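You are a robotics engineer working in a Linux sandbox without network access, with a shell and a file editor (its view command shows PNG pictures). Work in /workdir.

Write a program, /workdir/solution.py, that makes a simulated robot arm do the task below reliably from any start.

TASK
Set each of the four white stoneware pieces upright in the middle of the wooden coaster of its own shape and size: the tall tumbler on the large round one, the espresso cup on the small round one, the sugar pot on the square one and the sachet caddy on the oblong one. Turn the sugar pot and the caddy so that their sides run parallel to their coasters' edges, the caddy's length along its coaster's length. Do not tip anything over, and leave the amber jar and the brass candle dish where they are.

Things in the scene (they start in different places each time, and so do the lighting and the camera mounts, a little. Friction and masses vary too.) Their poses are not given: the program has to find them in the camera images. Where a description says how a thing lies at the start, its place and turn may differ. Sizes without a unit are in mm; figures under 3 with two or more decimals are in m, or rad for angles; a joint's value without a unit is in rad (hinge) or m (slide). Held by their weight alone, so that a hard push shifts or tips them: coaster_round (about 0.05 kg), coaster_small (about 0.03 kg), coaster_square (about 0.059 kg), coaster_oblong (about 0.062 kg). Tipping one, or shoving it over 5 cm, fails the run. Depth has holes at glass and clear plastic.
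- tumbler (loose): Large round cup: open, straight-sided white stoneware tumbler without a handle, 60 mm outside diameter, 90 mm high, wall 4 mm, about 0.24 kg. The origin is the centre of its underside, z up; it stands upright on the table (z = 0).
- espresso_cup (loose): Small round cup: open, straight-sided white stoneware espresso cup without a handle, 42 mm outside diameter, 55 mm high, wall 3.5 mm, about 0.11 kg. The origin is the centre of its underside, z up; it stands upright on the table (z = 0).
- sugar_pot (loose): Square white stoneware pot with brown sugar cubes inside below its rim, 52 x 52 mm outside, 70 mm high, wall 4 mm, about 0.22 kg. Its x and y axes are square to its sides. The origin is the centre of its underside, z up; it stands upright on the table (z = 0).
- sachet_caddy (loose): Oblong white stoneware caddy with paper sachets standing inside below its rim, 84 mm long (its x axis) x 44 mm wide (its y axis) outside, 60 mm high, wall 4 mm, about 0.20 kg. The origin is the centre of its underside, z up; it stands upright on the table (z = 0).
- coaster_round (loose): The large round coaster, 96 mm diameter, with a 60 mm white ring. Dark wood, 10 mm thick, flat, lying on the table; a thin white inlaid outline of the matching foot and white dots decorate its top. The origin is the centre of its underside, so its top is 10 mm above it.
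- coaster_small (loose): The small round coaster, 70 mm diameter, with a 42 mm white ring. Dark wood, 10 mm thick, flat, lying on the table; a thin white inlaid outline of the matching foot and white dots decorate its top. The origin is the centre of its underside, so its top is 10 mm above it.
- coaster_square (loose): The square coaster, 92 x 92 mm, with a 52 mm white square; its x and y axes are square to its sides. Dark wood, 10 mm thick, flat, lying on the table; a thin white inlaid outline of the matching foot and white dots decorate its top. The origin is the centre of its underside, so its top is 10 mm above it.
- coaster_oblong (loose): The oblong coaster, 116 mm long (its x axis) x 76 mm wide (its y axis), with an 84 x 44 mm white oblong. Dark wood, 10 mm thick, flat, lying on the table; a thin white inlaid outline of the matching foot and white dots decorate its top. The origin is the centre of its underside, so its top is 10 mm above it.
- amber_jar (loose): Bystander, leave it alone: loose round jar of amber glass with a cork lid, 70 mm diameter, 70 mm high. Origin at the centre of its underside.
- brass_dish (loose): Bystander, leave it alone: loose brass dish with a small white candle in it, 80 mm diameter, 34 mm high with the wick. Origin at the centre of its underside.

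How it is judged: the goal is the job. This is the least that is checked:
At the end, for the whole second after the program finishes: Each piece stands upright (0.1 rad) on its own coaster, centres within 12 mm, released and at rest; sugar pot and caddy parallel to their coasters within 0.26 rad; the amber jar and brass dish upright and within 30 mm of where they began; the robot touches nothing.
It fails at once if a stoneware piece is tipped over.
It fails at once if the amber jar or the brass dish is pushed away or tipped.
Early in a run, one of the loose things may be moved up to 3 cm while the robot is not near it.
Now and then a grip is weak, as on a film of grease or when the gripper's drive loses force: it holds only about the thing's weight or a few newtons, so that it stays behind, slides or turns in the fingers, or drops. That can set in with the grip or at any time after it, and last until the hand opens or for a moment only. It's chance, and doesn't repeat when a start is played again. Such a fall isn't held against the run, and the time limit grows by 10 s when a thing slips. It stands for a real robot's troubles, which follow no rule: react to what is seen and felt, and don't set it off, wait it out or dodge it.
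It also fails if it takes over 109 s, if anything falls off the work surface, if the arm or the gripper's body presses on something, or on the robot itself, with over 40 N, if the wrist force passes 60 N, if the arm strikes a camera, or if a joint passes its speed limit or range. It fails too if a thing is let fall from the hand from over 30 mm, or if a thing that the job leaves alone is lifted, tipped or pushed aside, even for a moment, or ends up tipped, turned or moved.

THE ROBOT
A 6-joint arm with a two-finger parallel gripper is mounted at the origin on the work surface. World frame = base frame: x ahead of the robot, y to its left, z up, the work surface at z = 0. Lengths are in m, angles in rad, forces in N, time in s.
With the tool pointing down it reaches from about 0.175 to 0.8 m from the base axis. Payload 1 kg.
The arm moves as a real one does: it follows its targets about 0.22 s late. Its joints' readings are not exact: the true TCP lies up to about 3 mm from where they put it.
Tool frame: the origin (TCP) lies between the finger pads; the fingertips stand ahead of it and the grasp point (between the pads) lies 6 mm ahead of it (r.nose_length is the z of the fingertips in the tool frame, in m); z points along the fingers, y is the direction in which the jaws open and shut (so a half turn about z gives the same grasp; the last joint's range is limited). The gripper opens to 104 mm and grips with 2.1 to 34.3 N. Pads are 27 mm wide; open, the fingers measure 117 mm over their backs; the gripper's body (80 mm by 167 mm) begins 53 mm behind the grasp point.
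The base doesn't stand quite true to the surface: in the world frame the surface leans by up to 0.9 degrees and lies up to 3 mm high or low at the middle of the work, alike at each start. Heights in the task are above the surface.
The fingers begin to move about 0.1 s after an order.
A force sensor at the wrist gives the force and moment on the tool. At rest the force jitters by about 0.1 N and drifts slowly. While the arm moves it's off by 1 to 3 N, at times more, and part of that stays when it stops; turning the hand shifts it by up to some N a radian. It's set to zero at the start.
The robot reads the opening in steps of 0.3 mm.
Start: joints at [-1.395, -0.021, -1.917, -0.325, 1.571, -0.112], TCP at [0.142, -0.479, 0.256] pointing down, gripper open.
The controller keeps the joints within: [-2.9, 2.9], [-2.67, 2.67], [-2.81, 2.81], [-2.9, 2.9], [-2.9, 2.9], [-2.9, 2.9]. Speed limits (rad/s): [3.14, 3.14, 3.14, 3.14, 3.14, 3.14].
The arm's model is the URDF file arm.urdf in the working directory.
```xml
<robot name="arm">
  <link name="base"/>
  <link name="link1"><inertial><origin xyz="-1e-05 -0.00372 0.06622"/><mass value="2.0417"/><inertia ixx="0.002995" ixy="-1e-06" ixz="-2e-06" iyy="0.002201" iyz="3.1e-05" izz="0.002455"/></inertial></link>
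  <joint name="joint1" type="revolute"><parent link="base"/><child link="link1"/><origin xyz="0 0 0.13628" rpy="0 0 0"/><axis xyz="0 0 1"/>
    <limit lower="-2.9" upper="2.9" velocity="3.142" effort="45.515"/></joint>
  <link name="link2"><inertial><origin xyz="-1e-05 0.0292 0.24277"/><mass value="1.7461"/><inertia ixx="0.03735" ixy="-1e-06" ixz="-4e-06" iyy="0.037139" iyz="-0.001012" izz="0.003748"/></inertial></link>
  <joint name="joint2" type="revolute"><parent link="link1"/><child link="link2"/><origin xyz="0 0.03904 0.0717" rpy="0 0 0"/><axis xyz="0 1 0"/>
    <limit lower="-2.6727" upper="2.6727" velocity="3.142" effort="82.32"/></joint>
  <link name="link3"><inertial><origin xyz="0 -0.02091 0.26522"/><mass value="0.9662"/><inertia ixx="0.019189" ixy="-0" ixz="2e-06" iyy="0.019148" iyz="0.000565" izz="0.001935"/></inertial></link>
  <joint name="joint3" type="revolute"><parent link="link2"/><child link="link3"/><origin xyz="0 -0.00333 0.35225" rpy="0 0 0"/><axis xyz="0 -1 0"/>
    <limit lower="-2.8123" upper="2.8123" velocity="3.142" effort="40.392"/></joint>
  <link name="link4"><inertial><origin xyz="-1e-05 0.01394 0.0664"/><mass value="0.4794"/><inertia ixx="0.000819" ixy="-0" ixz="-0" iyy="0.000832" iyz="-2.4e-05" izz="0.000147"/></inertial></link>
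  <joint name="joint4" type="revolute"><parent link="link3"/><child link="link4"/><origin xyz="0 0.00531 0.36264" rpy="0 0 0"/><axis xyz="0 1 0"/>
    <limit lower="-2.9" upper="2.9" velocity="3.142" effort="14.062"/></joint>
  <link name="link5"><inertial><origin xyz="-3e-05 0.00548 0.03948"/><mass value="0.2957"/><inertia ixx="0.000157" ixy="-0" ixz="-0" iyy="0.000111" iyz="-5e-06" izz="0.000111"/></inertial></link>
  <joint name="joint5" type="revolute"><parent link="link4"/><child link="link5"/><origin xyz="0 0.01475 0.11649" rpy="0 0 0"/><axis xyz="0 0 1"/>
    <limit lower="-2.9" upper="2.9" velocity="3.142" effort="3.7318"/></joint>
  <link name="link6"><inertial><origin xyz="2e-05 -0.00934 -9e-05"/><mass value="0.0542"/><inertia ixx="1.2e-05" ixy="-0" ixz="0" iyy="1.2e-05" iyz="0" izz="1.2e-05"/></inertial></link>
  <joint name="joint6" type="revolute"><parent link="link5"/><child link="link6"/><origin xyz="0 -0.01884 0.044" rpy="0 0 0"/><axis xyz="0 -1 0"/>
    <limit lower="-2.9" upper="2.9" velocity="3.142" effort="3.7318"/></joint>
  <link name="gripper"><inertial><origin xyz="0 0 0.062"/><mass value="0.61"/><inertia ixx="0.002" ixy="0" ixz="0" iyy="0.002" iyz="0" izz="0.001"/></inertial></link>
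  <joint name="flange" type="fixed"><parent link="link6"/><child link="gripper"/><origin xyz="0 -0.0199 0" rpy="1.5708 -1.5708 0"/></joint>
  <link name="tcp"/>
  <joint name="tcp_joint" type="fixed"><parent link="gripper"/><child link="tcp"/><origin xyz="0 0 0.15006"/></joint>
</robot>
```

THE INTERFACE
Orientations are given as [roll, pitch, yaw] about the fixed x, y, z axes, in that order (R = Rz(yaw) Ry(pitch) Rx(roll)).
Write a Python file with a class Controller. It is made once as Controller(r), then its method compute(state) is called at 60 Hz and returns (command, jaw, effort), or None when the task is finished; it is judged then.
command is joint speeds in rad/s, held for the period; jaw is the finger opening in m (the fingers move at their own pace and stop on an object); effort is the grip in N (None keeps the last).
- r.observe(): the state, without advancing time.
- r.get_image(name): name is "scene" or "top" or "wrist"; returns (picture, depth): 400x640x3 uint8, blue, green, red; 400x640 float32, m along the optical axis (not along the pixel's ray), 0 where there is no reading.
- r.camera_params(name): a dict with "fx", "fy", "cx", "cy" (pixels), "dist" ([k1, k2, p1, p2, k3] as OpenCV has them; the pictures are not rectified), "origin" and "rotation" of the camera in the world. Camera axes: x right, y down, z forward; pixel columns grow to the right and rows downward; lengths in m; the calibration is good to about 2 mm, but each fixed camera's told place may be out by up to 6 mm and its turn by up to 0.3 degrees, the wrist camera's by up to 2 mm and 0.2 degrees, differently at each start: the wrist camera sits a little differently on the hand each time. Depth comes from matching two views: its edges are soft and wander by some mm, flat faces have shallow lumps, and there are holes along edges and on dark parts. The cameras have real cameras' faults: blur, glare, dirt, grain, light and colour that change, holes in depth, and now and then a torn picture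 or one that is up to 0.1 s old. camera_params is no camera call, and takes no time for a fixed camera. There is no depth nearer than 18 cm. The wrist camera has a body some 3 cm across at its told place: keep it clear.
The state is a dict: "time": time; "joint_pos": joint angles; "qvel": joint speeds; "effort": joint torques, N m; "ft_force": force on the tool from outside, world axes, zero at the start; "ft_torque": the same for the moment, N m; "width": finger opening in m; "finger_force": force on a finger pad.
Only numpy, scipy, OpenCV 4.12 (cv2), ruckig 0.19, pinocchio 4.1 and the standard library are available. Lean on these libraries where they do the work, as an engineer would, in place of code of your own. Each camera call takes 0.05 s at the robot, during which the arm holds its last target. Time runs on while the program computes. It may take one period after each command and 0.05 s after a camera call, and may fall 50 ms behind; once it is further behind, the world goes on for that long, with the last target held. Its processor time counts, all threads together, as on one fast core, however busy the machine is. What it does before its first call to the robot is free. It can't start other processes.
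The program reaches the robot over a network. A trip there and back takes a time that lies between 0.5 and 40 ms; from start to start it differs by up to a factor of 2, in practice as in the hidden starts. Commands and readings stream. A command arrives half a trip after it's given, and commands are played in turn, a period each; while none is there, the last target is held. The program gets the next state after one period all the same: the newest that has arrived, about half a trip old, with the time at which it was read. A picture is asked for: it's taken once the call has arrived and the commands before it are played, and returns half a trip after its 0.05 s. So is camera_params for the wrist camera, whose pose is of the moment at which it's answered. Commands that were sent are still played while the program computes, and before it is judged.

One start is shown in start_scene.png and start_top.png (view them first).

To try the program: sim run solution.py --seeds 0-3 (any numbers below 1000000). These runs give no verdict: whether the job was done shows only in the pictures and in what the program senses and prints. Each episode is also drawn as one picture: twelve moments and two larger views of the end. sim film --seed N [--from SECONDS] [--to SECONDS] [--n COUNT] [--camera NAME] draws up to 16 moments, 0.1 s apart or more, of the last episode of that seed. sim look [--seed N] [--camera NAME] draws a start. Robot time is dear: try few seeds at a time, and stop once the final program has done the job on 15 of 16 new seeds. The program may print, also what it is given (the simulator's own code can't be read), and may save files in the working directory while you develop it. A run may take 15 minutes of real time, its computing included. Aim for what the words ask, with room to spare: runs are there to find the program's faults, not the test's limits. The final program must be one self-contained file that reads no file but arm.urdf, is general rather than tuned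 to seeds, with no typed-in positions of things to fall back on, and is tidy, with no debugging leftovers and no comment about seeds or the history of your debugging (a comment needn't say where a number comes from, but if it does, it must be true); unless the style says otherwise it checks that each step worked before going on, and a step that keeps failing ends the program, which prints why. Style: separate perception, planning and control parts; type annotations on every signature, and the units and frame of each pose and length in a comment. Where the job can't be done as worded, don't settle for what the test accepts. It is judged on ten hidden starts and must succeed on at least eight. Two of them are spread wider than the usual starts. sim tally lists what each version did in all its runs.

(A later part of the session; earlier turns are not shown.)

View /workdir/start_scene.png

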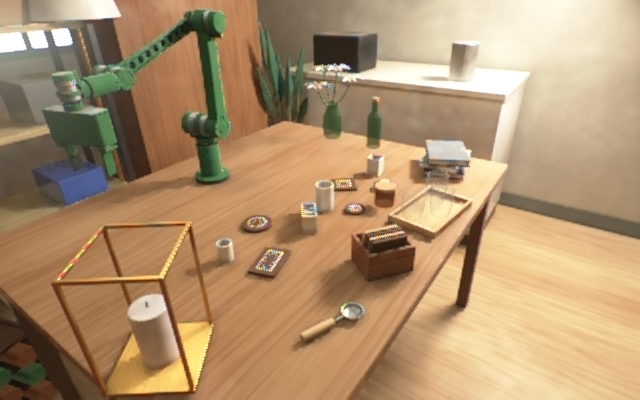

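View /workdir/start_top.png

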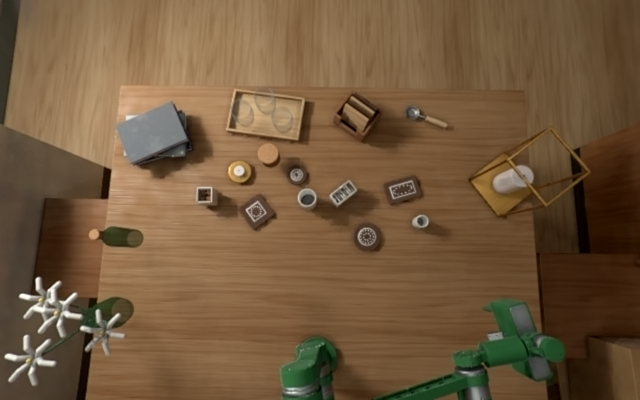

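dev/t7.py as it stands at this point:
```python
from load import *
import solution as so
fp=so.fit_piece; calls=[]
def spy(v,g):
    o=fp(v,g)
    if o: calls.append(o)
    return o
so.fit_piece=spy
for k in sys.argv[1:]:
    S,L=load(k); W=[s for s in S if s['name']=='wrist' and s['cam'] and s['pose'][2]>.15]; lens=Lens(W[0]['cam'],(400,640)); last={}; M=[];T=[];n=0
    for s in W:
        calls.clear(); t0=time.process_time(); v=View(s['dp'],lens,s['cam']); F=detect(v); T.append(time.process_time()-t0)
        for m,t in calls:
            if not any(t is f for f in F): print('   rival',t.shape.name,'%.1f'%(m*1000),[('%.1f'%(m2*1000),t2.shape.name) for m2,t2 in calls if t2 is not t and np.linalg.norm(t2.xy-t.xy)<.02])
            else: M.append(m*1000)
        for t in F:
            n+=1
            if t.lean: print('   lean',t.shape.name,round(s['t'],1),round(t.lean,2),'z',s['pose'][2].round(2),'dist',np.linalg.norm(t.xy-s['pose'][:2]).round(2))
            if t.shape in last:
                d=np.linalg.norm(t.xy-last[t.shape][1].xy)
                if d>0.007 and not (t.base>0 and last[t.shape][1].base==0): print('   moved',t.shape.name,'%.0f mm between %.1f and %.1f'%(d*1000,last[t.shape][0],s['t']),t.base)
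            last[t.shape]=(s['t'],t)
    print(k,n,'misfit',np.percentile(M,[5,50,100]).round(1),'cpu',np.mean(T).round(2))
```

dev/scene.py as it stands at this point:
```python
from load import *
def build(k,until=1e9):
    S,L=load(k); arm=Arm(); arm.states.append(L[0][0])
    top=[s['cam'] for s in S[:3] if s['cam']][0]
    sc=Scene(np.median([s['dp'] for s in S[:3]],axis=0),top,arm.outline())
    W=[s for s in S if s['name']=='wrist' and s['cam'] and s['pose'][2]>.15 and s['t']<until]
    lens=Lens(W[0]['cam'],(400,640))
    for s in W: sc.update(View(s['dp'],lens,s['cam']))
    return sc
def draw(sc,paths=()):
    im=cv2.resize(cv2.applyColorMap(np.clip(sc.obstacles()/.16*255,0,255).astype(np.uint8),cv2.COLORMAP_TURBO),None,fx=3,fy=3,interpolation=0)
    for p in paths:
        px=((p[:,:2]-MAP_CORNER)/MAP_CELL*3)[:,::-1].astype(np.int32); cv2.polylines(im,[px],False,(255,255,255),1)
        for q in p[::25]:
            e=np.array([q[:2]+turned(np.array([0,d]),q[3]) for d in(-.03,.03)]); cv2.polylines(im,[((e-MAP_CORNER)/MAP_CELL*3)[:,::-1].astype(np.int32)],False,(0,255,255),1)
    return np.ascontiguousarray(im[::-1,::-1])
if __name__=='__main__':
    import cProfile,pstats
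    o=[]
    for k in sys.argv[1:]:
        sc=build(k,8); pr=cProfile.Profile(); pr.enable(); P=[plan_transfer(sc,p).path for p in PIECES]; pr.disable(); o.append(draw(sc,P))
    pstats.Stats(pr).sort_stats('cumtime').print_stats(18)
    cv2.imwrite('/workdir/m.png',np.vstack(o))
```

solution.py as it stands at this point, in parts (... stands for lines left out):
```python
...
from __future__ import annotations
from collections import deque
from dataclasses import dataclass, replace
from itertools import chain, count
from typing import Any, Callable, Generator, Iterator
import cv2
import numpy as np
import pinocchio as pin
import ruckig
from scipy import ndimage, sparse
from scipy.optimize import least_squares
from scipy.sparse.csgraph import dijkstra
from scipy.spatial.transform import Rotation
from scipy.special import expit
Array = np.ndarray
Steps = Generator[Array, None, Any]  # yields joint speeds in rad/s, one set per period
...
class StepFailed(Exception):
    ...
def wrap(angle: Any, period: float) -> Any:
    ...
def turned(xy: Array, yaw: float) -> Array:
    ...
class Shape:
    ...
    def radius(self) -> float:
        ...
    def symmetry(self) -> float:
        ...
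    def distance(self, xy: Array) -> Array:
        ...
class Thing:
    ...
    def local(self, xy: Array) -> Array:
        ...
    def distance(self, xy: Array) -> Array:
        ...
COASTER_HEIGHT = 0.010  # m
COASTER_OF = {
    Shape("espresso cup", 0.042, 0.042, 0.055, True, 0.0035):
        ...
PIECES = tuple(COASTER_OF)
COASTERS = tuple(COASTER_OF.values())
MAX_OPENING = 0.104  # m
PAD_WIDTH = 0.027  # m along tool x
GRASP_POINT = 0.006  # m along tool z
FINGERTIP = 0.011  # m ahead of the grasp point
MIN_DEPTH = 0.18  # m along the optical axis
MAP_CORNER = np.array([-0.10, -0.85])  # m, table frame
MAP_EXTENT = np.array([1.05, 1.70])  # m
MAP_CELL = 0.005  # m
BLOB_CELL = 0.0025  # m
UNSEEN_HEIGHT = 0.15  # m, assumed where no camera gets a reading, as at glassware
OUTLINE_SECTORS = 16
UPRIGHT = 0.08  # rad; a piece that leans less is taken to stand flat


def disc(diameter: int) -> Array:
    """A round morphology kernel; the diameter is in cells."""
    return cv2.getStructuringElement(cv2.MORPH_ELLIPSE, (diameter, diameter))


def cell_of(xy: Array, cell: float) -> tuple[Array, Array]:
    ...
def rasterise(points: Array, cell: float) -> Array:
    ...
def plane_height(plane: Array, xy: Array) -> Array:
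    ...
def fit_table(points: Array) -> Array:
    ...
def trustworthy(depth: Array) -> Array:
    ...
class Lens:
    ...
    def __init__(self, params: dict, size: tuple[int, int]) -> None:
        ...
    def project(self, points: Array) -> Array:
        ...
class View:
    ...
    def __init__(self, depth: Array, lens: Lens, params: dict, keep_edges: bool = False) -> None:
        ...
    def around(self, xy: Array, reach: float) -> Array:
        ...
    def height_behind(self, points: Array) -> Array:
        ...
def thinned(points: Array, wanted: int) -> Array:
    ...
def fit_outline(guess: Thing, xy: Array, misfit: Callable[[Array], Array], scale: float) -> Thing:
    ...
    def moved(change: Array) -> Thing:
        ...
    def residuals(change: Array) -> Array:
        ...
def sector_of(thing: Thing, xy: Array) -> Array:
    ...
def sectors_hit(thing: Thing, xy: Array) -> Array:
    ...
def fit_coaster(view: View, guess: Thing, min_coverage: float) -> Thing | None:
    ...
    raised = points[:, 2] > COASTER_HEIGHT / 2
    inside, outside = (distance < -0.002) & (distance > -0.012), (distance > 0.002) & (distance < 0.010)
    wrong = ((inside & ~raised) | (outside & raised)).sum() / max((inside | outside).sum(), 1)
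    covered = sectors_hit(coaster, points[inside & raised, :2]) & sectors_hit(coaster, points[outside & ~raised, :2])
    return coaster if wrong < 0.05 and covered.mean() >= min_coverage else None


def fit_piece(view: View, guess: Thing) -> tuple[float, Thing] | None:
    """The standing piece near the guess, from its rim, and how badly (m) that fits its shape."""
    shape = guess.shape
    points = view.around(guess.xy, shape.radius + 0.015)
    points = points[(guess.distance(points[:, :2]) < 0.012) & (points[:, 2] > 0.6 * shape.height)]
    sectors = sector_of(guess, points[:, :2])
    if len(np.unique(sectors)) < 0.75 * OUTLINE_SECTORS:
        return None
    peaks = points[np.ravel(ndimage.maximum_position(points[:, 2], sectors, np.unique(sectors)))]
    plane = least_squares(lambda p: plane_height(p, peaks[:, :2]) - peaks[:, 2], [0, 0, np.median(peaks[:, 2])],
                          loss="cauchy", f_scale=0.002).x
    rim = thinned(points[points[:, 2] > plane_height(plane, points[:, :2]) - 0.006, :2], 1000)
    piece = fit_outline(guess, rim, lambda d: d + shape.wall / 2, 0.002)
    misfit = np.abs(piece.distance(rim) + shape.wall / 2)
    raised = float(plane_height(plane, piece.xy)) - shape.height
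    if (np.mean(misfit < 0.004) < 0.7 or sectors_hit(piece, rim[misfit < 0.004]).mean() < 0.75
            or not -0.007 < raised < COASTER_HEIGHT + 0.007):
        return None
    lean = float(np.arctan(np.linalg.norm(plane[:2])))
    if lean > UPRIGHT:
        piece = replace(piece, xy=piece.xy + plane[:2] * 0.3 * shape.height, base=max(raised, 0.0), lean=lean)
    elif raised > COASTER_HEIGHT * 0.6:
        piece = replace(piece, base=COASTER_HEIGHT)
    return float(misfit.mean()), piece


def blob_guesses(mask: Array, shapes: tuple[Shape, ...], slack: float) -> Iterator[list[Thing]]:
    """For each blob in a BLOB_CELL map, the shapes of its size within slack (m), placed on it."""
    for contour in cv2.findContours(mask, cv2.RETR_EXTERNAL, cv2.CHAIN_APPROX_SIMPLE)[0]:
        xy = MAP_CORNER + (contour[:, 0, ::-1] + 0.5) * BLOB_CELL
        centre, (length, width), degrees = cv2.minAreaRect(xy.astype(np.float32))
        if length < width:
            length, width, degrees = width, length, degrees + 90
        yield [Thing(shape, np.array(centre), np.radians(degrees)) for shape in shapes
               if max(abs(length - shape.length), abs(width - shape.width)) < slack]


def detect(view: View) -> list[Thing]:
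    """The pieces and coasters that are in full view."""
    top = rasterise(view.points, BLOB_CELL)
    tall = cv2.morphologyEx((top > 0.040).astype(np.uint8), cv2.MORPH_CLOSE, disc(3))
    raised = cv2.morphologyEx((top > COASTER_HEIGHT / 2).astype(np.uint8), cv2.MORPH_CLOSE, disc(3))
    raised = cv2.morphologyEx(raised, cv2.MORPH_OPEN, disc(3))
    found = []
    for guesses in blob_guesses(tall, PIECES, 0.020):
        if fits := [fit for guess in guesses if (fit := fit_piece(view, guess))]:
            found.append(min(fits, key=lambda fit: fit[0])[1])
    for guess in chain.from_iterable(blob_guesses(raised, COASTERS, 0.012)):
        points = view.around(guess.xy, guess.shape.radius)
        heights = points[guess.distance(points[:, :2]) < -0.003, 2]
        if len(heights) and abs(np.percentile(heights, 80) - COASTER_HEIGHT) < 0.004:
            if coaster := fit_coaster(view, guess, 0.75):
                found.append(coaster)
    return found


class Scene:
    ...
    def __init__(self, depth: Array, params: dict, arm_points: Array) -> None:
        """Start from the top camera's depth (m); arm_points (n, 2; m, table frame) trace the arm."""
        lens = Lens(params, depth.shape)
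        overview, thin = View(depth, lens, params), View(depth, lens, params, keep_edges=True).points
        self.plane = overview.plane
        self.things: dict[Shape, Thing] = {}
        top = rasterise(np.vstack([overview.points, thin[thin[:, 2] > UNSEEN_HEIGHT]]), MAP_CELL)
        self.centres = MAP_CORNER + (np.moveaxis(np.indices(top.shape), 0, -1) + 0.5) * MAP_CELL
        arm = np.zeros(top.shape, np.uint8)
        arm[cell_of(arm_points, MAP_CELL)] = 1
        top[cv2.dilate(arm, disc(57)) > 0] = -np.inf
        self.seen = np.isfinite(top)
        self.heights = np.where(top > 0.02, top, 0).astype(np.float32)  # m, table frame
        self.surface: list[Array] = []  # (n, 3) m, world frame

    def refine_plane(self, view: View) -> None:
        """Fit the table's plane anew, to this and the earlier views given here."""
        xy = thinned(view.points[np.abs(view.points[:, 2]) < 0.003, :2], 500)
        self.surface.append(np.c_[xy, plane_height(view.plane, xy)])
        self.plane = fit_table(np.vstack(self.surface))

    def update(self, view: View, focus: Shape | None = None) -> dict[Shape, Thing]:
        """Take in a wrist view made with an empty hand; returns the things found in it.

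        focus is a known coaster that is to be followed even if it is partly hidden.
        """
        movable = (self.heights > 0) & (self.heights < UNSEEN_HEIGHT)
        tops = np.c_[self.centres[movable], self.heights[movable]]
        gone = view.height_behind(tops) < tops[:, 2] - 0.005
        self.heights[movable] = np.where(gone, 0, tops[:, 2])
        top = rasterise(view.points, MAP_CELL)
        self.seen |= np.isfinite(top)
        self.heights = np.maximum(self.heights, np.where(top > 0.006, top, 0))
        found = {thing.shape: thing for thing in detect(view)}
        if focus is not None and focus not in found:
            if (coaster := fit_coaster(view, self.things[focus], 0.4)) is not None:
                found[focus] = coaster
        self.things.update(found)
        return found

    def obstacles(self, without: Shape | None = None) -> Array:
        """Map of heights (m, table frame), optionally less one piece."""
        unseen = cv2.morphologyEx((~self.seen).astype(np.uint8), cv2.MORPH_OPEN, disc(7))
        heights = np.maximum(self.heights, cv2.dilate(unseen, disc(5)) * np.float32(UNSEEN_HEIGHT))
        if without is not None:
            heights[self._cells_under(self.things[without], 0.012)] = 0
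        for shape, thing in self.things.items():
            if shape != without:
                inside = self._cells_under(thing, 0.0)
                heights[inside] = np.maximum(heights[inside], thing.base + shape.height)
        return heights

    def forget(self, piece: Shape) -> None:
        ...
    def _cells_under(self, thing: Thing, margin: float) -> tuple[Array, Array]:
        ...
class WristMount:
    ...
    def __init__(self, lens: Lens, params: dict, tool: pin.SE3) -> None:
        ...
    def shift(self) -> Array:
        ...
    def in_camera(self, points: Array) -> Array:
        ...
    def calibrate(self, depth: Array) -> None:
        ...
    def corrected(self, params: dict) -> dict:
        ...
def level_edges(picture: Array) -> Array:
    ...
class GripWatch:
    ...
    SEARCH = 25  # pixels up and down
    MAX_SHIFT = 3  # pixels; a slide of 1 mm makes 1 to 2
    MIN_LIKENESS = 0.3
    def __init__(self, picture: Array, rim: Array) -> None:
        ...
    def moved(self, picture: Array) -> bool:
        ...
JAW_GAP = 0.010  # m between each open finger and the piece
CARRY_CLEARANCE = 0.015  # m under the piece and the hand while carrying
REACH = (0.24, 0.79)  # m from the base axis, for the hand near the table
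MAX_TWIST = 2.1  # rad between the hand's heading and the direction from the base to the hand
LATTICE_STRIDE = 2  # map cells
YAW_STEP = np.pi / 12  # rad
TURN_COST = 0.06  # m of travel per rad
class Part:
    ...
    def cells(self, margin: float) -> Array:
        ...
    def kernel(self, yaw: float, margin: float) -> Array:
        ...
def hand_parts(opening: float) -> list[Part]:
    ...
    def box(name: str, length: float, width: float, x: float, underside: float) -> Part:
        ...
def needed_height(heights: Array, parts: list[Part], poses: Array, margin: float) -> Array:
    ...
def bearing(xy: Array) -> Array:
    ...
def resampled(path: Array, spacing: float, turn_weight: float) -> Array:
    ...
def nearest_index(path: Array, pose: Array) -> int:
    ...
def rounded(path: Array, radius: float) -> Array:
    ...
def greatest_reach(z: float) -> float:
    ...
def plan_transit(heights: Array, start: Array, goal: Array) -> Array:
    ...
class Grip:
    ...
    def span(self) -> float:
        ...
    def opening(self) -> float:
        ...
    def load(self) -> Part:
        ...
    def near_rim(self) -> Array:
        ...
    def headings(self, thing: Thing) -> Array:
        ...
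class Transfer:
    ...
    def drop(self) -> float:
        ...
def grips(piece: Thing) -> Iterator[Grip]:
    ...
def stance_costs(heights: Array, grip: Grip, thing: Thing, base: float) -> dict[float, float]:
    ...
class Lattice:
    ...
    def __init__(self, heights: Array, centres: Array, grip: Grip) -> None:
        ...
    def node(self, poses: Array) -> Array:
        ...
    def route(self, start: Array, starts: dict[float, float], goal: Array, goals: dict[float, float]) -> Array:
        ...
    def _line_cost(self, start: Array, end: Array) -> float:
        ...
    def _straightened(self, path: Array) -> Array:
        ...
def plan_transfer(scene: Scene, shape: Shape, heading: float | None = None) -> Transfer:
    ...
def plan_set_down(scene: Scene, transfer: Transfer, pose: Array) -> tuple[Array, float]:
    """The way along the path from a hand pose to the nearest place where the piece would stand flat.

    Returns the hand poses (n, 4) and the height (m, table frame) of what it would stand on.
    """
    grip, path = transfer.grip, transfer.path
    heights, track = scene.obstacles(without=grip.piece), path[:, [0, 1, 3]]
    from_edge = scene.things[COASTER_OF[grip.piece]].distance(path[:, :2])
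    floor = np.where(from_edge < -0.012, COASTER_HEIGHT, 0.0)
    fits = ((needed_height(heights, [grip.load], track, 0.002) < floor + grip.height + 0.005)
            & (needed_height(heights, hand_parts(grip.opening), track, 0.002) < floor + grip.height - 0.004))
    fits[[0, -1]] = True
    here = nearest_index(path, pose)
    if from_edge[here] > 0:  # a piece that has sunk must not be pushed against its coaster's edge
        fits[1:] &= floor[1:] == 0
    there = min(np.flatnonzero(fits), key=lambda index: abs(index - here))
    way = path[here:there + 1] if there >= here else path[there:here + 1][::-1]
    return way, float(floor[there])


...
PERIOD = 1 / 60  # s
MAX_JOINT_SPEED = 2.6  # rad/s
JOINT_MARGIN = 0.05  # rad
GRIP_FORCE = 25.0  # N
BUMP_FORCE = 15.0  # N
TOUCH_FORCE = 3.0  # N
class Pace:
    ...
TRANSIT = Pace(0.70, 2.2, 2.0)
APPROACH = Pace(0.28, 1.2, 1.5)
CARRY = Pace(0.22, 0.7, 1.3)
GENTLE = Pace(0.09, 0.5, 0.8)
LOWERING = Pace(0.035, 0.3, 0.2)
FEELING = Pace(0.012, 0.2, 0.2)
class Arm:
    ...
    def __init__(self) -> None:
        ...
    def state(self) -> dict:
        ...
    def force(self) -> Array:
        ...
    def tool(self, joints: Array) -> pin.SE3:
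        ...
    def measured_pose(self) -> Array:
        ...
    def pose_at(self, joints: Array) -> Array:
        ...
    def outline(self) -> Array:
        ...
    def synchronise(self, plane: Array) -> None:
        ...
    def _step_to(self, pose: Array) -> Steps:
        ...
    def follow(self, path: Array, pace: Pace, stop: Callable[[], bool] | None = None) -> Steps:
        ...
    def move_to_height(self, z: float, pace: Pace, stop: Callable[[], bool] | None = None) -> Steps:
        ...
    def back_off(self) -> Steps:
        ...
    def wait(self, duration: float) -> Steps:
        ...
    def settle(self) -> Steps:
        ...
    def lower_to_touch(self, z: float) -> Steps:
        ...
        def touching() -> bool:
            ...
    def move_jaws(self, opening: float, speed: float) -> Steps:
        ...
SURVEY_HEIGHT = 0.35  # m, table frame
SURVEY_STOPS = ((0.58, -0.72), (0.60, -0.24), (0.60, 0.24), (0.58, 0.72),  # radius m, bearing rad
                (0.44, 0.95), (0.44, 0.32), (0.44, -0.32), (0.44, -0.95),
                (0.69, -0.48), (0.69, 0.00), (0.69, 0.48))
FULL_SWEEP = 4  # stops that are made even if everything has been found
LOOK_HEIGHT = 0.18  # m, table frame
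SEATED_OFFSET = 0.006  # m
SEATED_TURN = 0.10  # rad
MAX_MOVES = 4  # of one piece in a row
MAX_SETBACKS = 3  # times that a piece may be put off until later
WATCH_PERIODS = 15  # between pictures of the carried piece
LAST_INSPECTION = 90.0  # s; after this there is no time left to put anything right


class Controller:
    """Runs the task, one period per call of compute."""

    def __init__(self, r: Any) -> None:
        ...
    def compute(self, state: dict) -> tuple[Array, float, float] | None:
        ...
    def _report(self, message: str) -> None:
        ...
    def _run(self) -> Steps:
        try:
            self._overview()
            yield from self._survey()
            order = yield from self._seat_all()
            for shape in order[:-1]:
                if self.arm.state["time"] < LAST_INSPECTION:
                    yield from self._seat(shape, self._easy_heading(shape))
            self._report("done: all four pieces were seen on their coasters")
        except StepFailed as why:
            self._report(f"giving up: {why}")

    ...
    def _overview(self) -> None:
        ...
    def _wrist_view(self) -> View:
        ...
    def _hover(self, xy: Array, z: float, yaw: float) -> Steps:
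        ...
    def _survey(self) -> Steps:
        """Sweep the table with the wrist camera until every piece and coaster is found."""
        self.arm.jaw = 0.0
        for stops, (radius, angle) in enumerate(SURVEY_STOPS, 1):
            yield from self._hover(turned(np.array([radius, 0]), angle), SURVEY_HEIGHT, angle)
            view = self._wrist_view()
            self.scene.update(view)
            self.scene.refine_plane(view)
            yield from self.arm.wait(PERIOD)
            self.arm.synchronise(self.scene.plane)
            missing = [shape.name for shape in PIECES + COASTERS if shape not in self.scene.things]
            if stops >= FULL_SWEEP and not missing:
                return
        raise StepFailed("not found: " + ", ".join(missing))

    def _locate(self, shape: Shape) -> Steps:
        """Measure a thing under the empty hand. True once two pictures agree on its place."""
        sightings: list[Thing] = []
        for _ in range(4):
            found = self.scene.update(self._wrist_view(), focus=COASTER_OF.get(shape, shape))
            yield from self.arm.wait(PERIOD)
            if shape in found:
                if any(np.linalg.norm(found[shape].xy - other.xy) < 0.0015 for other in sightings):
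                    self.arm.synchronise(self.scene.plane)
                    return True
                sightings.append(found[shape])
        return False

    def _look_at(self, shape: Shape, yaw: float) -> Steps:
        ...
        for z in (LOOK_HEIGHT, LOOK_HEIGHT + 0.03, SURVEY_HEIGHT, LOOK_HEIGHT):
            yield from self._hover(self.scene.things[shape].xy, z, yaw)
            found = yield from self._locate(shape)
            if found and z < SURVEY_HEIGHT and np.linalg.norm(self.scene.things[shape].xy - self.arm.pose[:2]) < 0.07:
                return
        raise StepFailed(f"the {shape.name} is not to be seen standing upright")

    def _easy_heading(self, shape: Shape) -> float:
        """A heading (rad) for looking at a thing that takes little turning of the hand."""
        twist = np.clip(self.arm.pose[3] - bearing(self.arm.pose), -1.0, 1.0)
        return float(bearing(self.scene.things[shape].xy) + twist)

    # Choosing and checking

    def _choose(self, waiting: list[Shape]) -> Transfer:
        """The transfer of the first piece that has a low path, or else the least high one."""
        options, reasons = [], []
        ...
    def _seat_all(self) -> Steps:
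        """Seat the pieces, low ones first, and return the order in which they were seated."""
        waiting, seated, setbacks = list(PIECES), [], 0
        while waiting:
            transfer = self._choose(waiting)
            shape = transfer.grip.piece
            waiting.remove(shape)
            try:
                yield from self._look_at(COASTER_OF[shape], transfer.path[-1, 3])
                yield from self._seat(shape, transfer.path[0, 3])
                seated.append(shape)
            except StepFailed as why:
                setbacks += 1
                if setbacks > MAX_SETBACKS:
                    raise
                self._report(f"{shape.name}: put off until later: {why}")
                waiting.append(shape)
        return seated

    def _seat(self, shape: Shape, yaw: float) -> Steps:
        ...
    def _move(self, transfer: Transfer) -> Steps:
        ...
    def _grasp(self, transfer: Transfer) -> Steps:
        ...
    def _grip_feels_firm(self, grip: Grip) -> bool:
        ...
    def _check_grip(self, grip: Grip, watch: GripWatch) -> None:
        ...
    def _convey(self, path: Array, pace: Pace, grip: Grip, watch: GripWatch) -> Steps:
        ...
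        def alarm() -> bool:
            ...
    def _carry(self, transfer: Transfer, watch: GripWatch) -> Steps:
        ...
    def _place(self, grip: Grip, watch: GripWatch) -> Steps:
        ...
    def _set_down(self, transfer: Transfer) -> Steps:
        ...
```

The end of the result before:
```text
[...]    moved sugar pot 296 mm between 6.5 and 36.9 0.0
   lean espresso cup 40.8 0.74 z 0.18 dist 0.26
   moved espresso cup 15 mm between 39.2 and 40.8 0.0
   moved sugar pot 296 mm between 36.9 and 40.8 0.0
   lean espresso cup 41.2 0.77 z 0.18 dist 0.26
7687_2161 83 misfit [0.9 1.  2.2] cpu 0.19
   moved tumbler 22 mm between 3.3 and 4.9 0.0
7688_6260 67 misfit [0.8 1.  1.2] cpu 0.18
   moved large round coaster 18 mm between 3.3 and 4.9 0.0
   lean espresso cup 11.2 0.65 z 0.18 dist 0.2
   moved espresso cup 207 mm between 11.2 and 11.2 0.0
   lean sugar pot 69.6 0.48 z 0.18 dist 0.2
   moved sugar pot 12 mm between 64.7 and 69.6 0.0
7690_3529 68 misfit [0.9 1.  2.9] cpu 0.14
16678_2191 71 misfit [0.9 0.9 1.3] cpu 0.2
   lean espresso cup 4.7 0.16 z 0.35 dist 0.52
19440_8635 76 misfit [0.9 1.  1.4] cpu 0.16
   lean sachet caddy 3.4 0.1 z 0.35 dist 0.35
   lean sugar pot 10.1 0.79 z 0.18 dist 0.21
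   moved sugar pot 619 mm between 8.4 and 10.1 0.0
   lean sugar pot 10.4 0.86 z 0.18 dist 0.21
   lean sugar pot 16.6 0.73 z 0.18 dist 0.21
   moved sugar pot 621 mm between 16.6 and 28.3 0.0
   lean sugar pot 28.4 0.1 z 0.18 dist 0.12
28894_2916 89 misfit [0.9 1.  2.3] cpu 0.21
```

```bash
cd /workdir; export OMP_NUM_THREADS=1; python3 - <<'EOF'
s=open('solution.py').read()
def rep(a,b):
    global s
    assert s.count(a)>=1,a
    s=s.replace(a,b)
a=s.index("def fit_piece"); b=s.index("def blob_guesses")
s=s[:a]+'''def fit_piece(view: View, guess: Thing, may_lean: bool) -> tuple[float, Thing] | None:
    """How badly (m) the rim near the guess fits the guess's shape, and the piece that it makes."""
    shape = guess.shape
    points = view.around(guess.xy, shape.radius + 0.015)
    points = points[(guess.distance(points[:, :2]) < 0.010) & (points[:, 2] > 0.5 * shape.height)]
    sectors = sector_of(guess, points[:, :2])
    if len(np.unique(sectors)) < 0.75 * OUTLINE_SECTORS:
        return None
    plane = np.array([0, 0, np.percentile(points[:, 2], 95)])  # of the rim, table frame
    if may_lean:
        peaks = points[np.ravel(ndimage.maximum_position(points[:, 2], sectors, np.unique(sectors)))]
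        plane = least_squares(lambda p: plane_height(p, peaks[:, :2]) - peaks[:, 2], plane,
                              loss="soft_l1", f_scale=0.002).x
    rim = thinned(points[points[:, 2] > plane_height(plane, points[:, :2]) - 0.006, :2], 1000)
    piece = fit_outline(guess, rim, lambda d: d + shape.wall / 2, 0.002)
    misfit = np.abs(piece.distance(rim) + shape.wall / 2)
    raised = float(plane_height(plane, piece.xy)) - shape.height
    lean = float(np.arctan(np.linalg.norm(plane[:2])))
    if (misfit.mean() > 0.002 or sectors_hit(piece, rim[misfit < 0.004]).mean() < 0.75
            or not -0.008 < raised < COASTER_HEIGHT + 0.007 or lean > MAX_LEAN):
        return None
    if lean > UPRIGHT:
        piece = replace(piece, xy=piece.xy + plane[:2] * 0.3 * shape.height, base=max(raised, 0.0), lean=lean)
    elif raised > COASTER_HEIGHT / 2:
        piece = replace(piece, base=COASTER_HEIGHT)
    return float(misfit.mean()), piece


'''+s[b:]
rep('''def detect(view: View) -> list[Thing]:
    """The pieces and coasters that are in full view."""''','''def detect(view: View, sought: Thing | None = None) -> list[Thing]:
    """The pieces and coasters in full view. Only a sought piece, near its last place, may lean."""''')
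rep('''        if fits := [fit for guess in guesses if (fit := fit_piece(view, guess))]:
            found.append(min(fits, key=lambda fit: fit[0])[1])
''','''        fits = [fit for guess in guesses if (fit := fit_piece(view, guess, False))]
        if not fits and sought is not None:
            fits = [fit for guess in guesses if guess.shape == sought.shape and sought.distance(guess.xy) < 0.08
                    and (fit := fit_piece(view, guess, True))]
        if fits:
            found.append(min(fits, key=lambda fit: fit[0])[1])
''')
rep("stand flat\n","stand flat\nMAX_LEAN = 0.5  # rad, as on a coaster's edge\n")
a=s.index("    def update(self, view"); b=s.index("    def obstacles(")
s=s[:a]+'''    def update(self, view: View, time: float, sought: Shape | None = None) -> dict[Shape, Thing]:
        """Take in a wrist view made with an empty hand at a time (s); returns the things found.

        A sought coaster, or the coaster of a sought piece, is followed even if it is partly hidden.
        """
        movable = (self.heights > 0) & (self.heights < UNSEEN_HEIGHT)
        tops = np.c_[self.centres[movable], self.heights[movable]]
        gone = view.height_behind(tops) < tops[:, 2] - 0.005
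        self.heights[movable] = np.where(gone, 0, tops[:, 2])
        top = rasterise(view.points, MAP_CELL)
        self.seen_at[np.isfinite(top)] = time
        self.heights = np.maximum(self.heights, np.where(top > 0.006, top, 0))
        found = {thing.shape: thing for thing in detect(view, self.things.get(sought))}
        coaster = self.things.get(COASTER_OF.get(sought, sought))
        if coaster and coaster.shape not in found and (coaster := fit_coaster(view, coaster, 0.4)):
            found[coaster.shape] = coaster
        self.things.update(found)
        return found

    def unchecked_since(self, time: float) -> Array:
        """Places (n, 2; m, table frame) of obstacles that have not been seen since a time (s)."""
        movable = (self.heights > 1.5 * COASTER_HEIGHT) & (self.heights < UNSEEN_HEIGHT)
        return self.centres[movable & (cv2.dilate(self.seen_at, disc(7)) < time)]

'''+s[b:]
rep("        self.seen = np.isfinite(top)\n","        self.seen_at = np.where(np.isfinite(top), 0.0, -1.0)  # s; negative where never seen\n")
rep("(~self.seen).astype","(self.seen_at < 0).astype")
rep("self.scene.update(view)","self.scene.update(view, self.arm.state[\"time\"])")
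rep("self.scene.update(self._wrist_view(), focus=COASTER_OF.get(shape, shape))","self.scene.update(self._wrist_view(), self.arm.state[\"time\"], shape)")
rep('''    def _easy_heading(self, shape: Shape) -> float:
        """A heading (rad) for looking at a thing that takes little turning of the hand."""
        twist = np.clip(self.arm.pose[3] - bearing(self.arm.pose), -1.0, 1.0)
        return float(bearing(self.scene.things[shape].xy) + twist)
''','''    def _look_along(self, transfer: Transfer, since: float) -> Steps:
        """Look at what stands beside a path, if it has not been seen since a time (s)."""
        path = transfer.path[np.linalg.norm(transfer.path[:, :2] - transfer.path[0, :2], axis=1) > 0.08]
        for pose in path[::-10]:
            distances = np.linalg.norm(self.scene.unchecked_since(since) - pose[:2], axis=1)
            if np.any(distances < transfer.grip.piece.radius + 0.045):
                yield from self._hover(pose[:2], LOOK_HEIGHT + 0.06, self._easy_heading(pose[:2]))
                self.scene.update(self._wrist_view(), self.arm.state["time"])
                return

    def _easy_heading(self, xy: Array) -> float:
        """A heading (rad) for looking at xy (m, table frame) that takes little turning of the hand."""
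        return float(bearing(xy) + np.clip(self.arm.pose[3] - bearing(self.arm.pose), -1.0, 1.0))
''')
rep("self._easy_heading(shape))","self._easy_heading(self.scene.things[shape].xy))")
rep('''                yield from self._look_at(COASTER_OF[shape], transfer.path[-1, 3])
''','''                since = min(self.arm.state["time"], UNSETTLED)
                yield from self._look_at(COASTER_OF[shape], transfer.path[-1, 3])
                yield from self._look_along(transfer, since)
''')
rep("LAST_INSPECTION =","UNSETTLED = 15.0  # s; what was last seen before this may have been moved since\nLAST_INSPECTION =")
rep('''        for pose in path[::-10]:
            distances = np.linalg.norm(self.scene.unchecked_since(since) - pose[:2], axis=1)
            if np.any(distances < transfer.grip.piece.radius + 0.045):''','''        unchecked = self.scene.unchecked_since(since)
        unchecked = unchecked[np.linalg.norm(unchecked - transfer.path[0, :2], axis=1) > 0.12]
        for pose in transfer.path[::-10]:
            if np.any(np.linalg.norm(unchecked - pose[:2], axis=1) < transfer.grip.piece.radius + 0.045):''')
rep('''        path = transfer.path[np.linalg.norm(transfer.path[:, :2] - transfer.path[0, :2], axis=1) > 0.08]
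''','')
rep('''        """Look at what stands beside a path, if it has not been seen since a time (s)."""''','''        """Look at what stands beside a path, away from the piece, if unseen since a time (s)."""''')
open('solution.py','w').write(s)
s=open('dev/t7.py').read()
s=s.replace("def spy(v,g):\n    o=fp(v,g)","def spy(v,g,l):\n    o=fp(v,g,l)")
open('dev/t7.py','w').write(s)
EOF
sed -i "s/sc.update(View(s\['dp'\],lens,s\['cam'\]))/sc.update(View(s['dp'],lens,s['cam']),s['t'])/" dev/scene.py
ls data | grep r_ | sed 's/r_//' | grep -v '^a$' | xargs -P4 -n3 python3 dev/t7.py
cat > dev/inject.py <<'EOF'

# ---- fault injection (development only): drop the piece at chosen points of the carry
_B2=Controller
class Controller(_B2):
    PLAN={'espresso cup':('edge',0.008,'open'),'sachet caddy':('fast',0,'brief'),'sugar pot':('edge',0.004,'brief'),'tumbler':('edge',0.012,'open')}
    def __init__(s,r):
        super().__init__(r); s.done=set(); s.cur=None; s.until=-1; s.mode=None
    def _carry(s,transfer,watch):
        s.cur=transfer; s.t0=s.arm.state['time']
        try: yield from super()._carry(transfer,watch)
        finally: s.cur=None
    def compute(s,st):
        t=st['time']
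        if s.mode=='brief' and t<s.until+0.5 and s.arm.jaw==0: st=dict(st,width=s.span,finger_force=25.)
        out=super().compute(st)
        if out is None: return None
        if s.cur and s.cur.grip.piece.name not in s.done:
            p=s.cur.grip.piece; when,d,mode=s.PLAN[p.name]; m=s.arm.measured_pose(); e=s.scene.things[COASTER_OF[p]].distance(m[:2])
            if (when=='edge' and e<d+0.006) or (when=='fast' and np.linalg.norm(m[:2]-s.cur.path[0,:2])>0.05):
                s.done.add(p.name); s.mode=mode; s.span=s.cur.grip.span; s.until=t+(0.35 if mode=='brief' else 1e3); print('   INJECT',round(t,2),p.name,mode)
        if s.arm.jaw>0: s.until=-1
        if t<s.until: return out[0], s.span+(0.003 if s.mode=='brief' else 0.03), out[2]
        return out
    def _set_down(s,tr):
        if s.mode=='open' and s.until>0:
            tr.grip.__dict__['gap']=0.015
            return
        yield from super()._set_down(tr)
EOF
cat > dev/goi.sh <<'EOF'
#!/bin/bash
cd /workdir; cat solution.py dev/rec.py dev/inject.py > dev/inject_run.py; sim run dev/inject_run.py --seeds $1
EOF
chmod +x dev/goi.sh
```

```text
   moved oblong coaster 23 mm between 1.9 and 3.5 0.0
28899_346 86 misfit [0.8 1.  1.4] cpu 0.15
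   moved large round coaster 22 mm between 3.4 and 5.0 0.0
   moved tumbler 12 mm between 55.6 and 63.6 0.0
28900_9753 70 misfit [0.9 1.  1.4] cpu 0.13
28904_2363 85 misfit [0.9 1.  1.5] cpu 0.15
16678_2191 71 misfit [0.9 0.9 1.3] cpu 0.15
19440_8635 76 misfit [0.9 1.  1.3] cpu 0.12
28894_2916 85 misfit [0.9 1.  1.4] cpu 0.18
7687_2161 79 misfit [0.9 1.  1.3] cpu 0.2
   moved tumbler 22 mm between 3.3 and 4.9 0.0
7688_6260 67 misfit [0.8 1.  1.3] cpu 0.15
   moved large round coaster 18 mm between 3.3 and 4.9 0.0
7690_3529 65 misfit [0.9 1.  1.3] cpu 0.11
```

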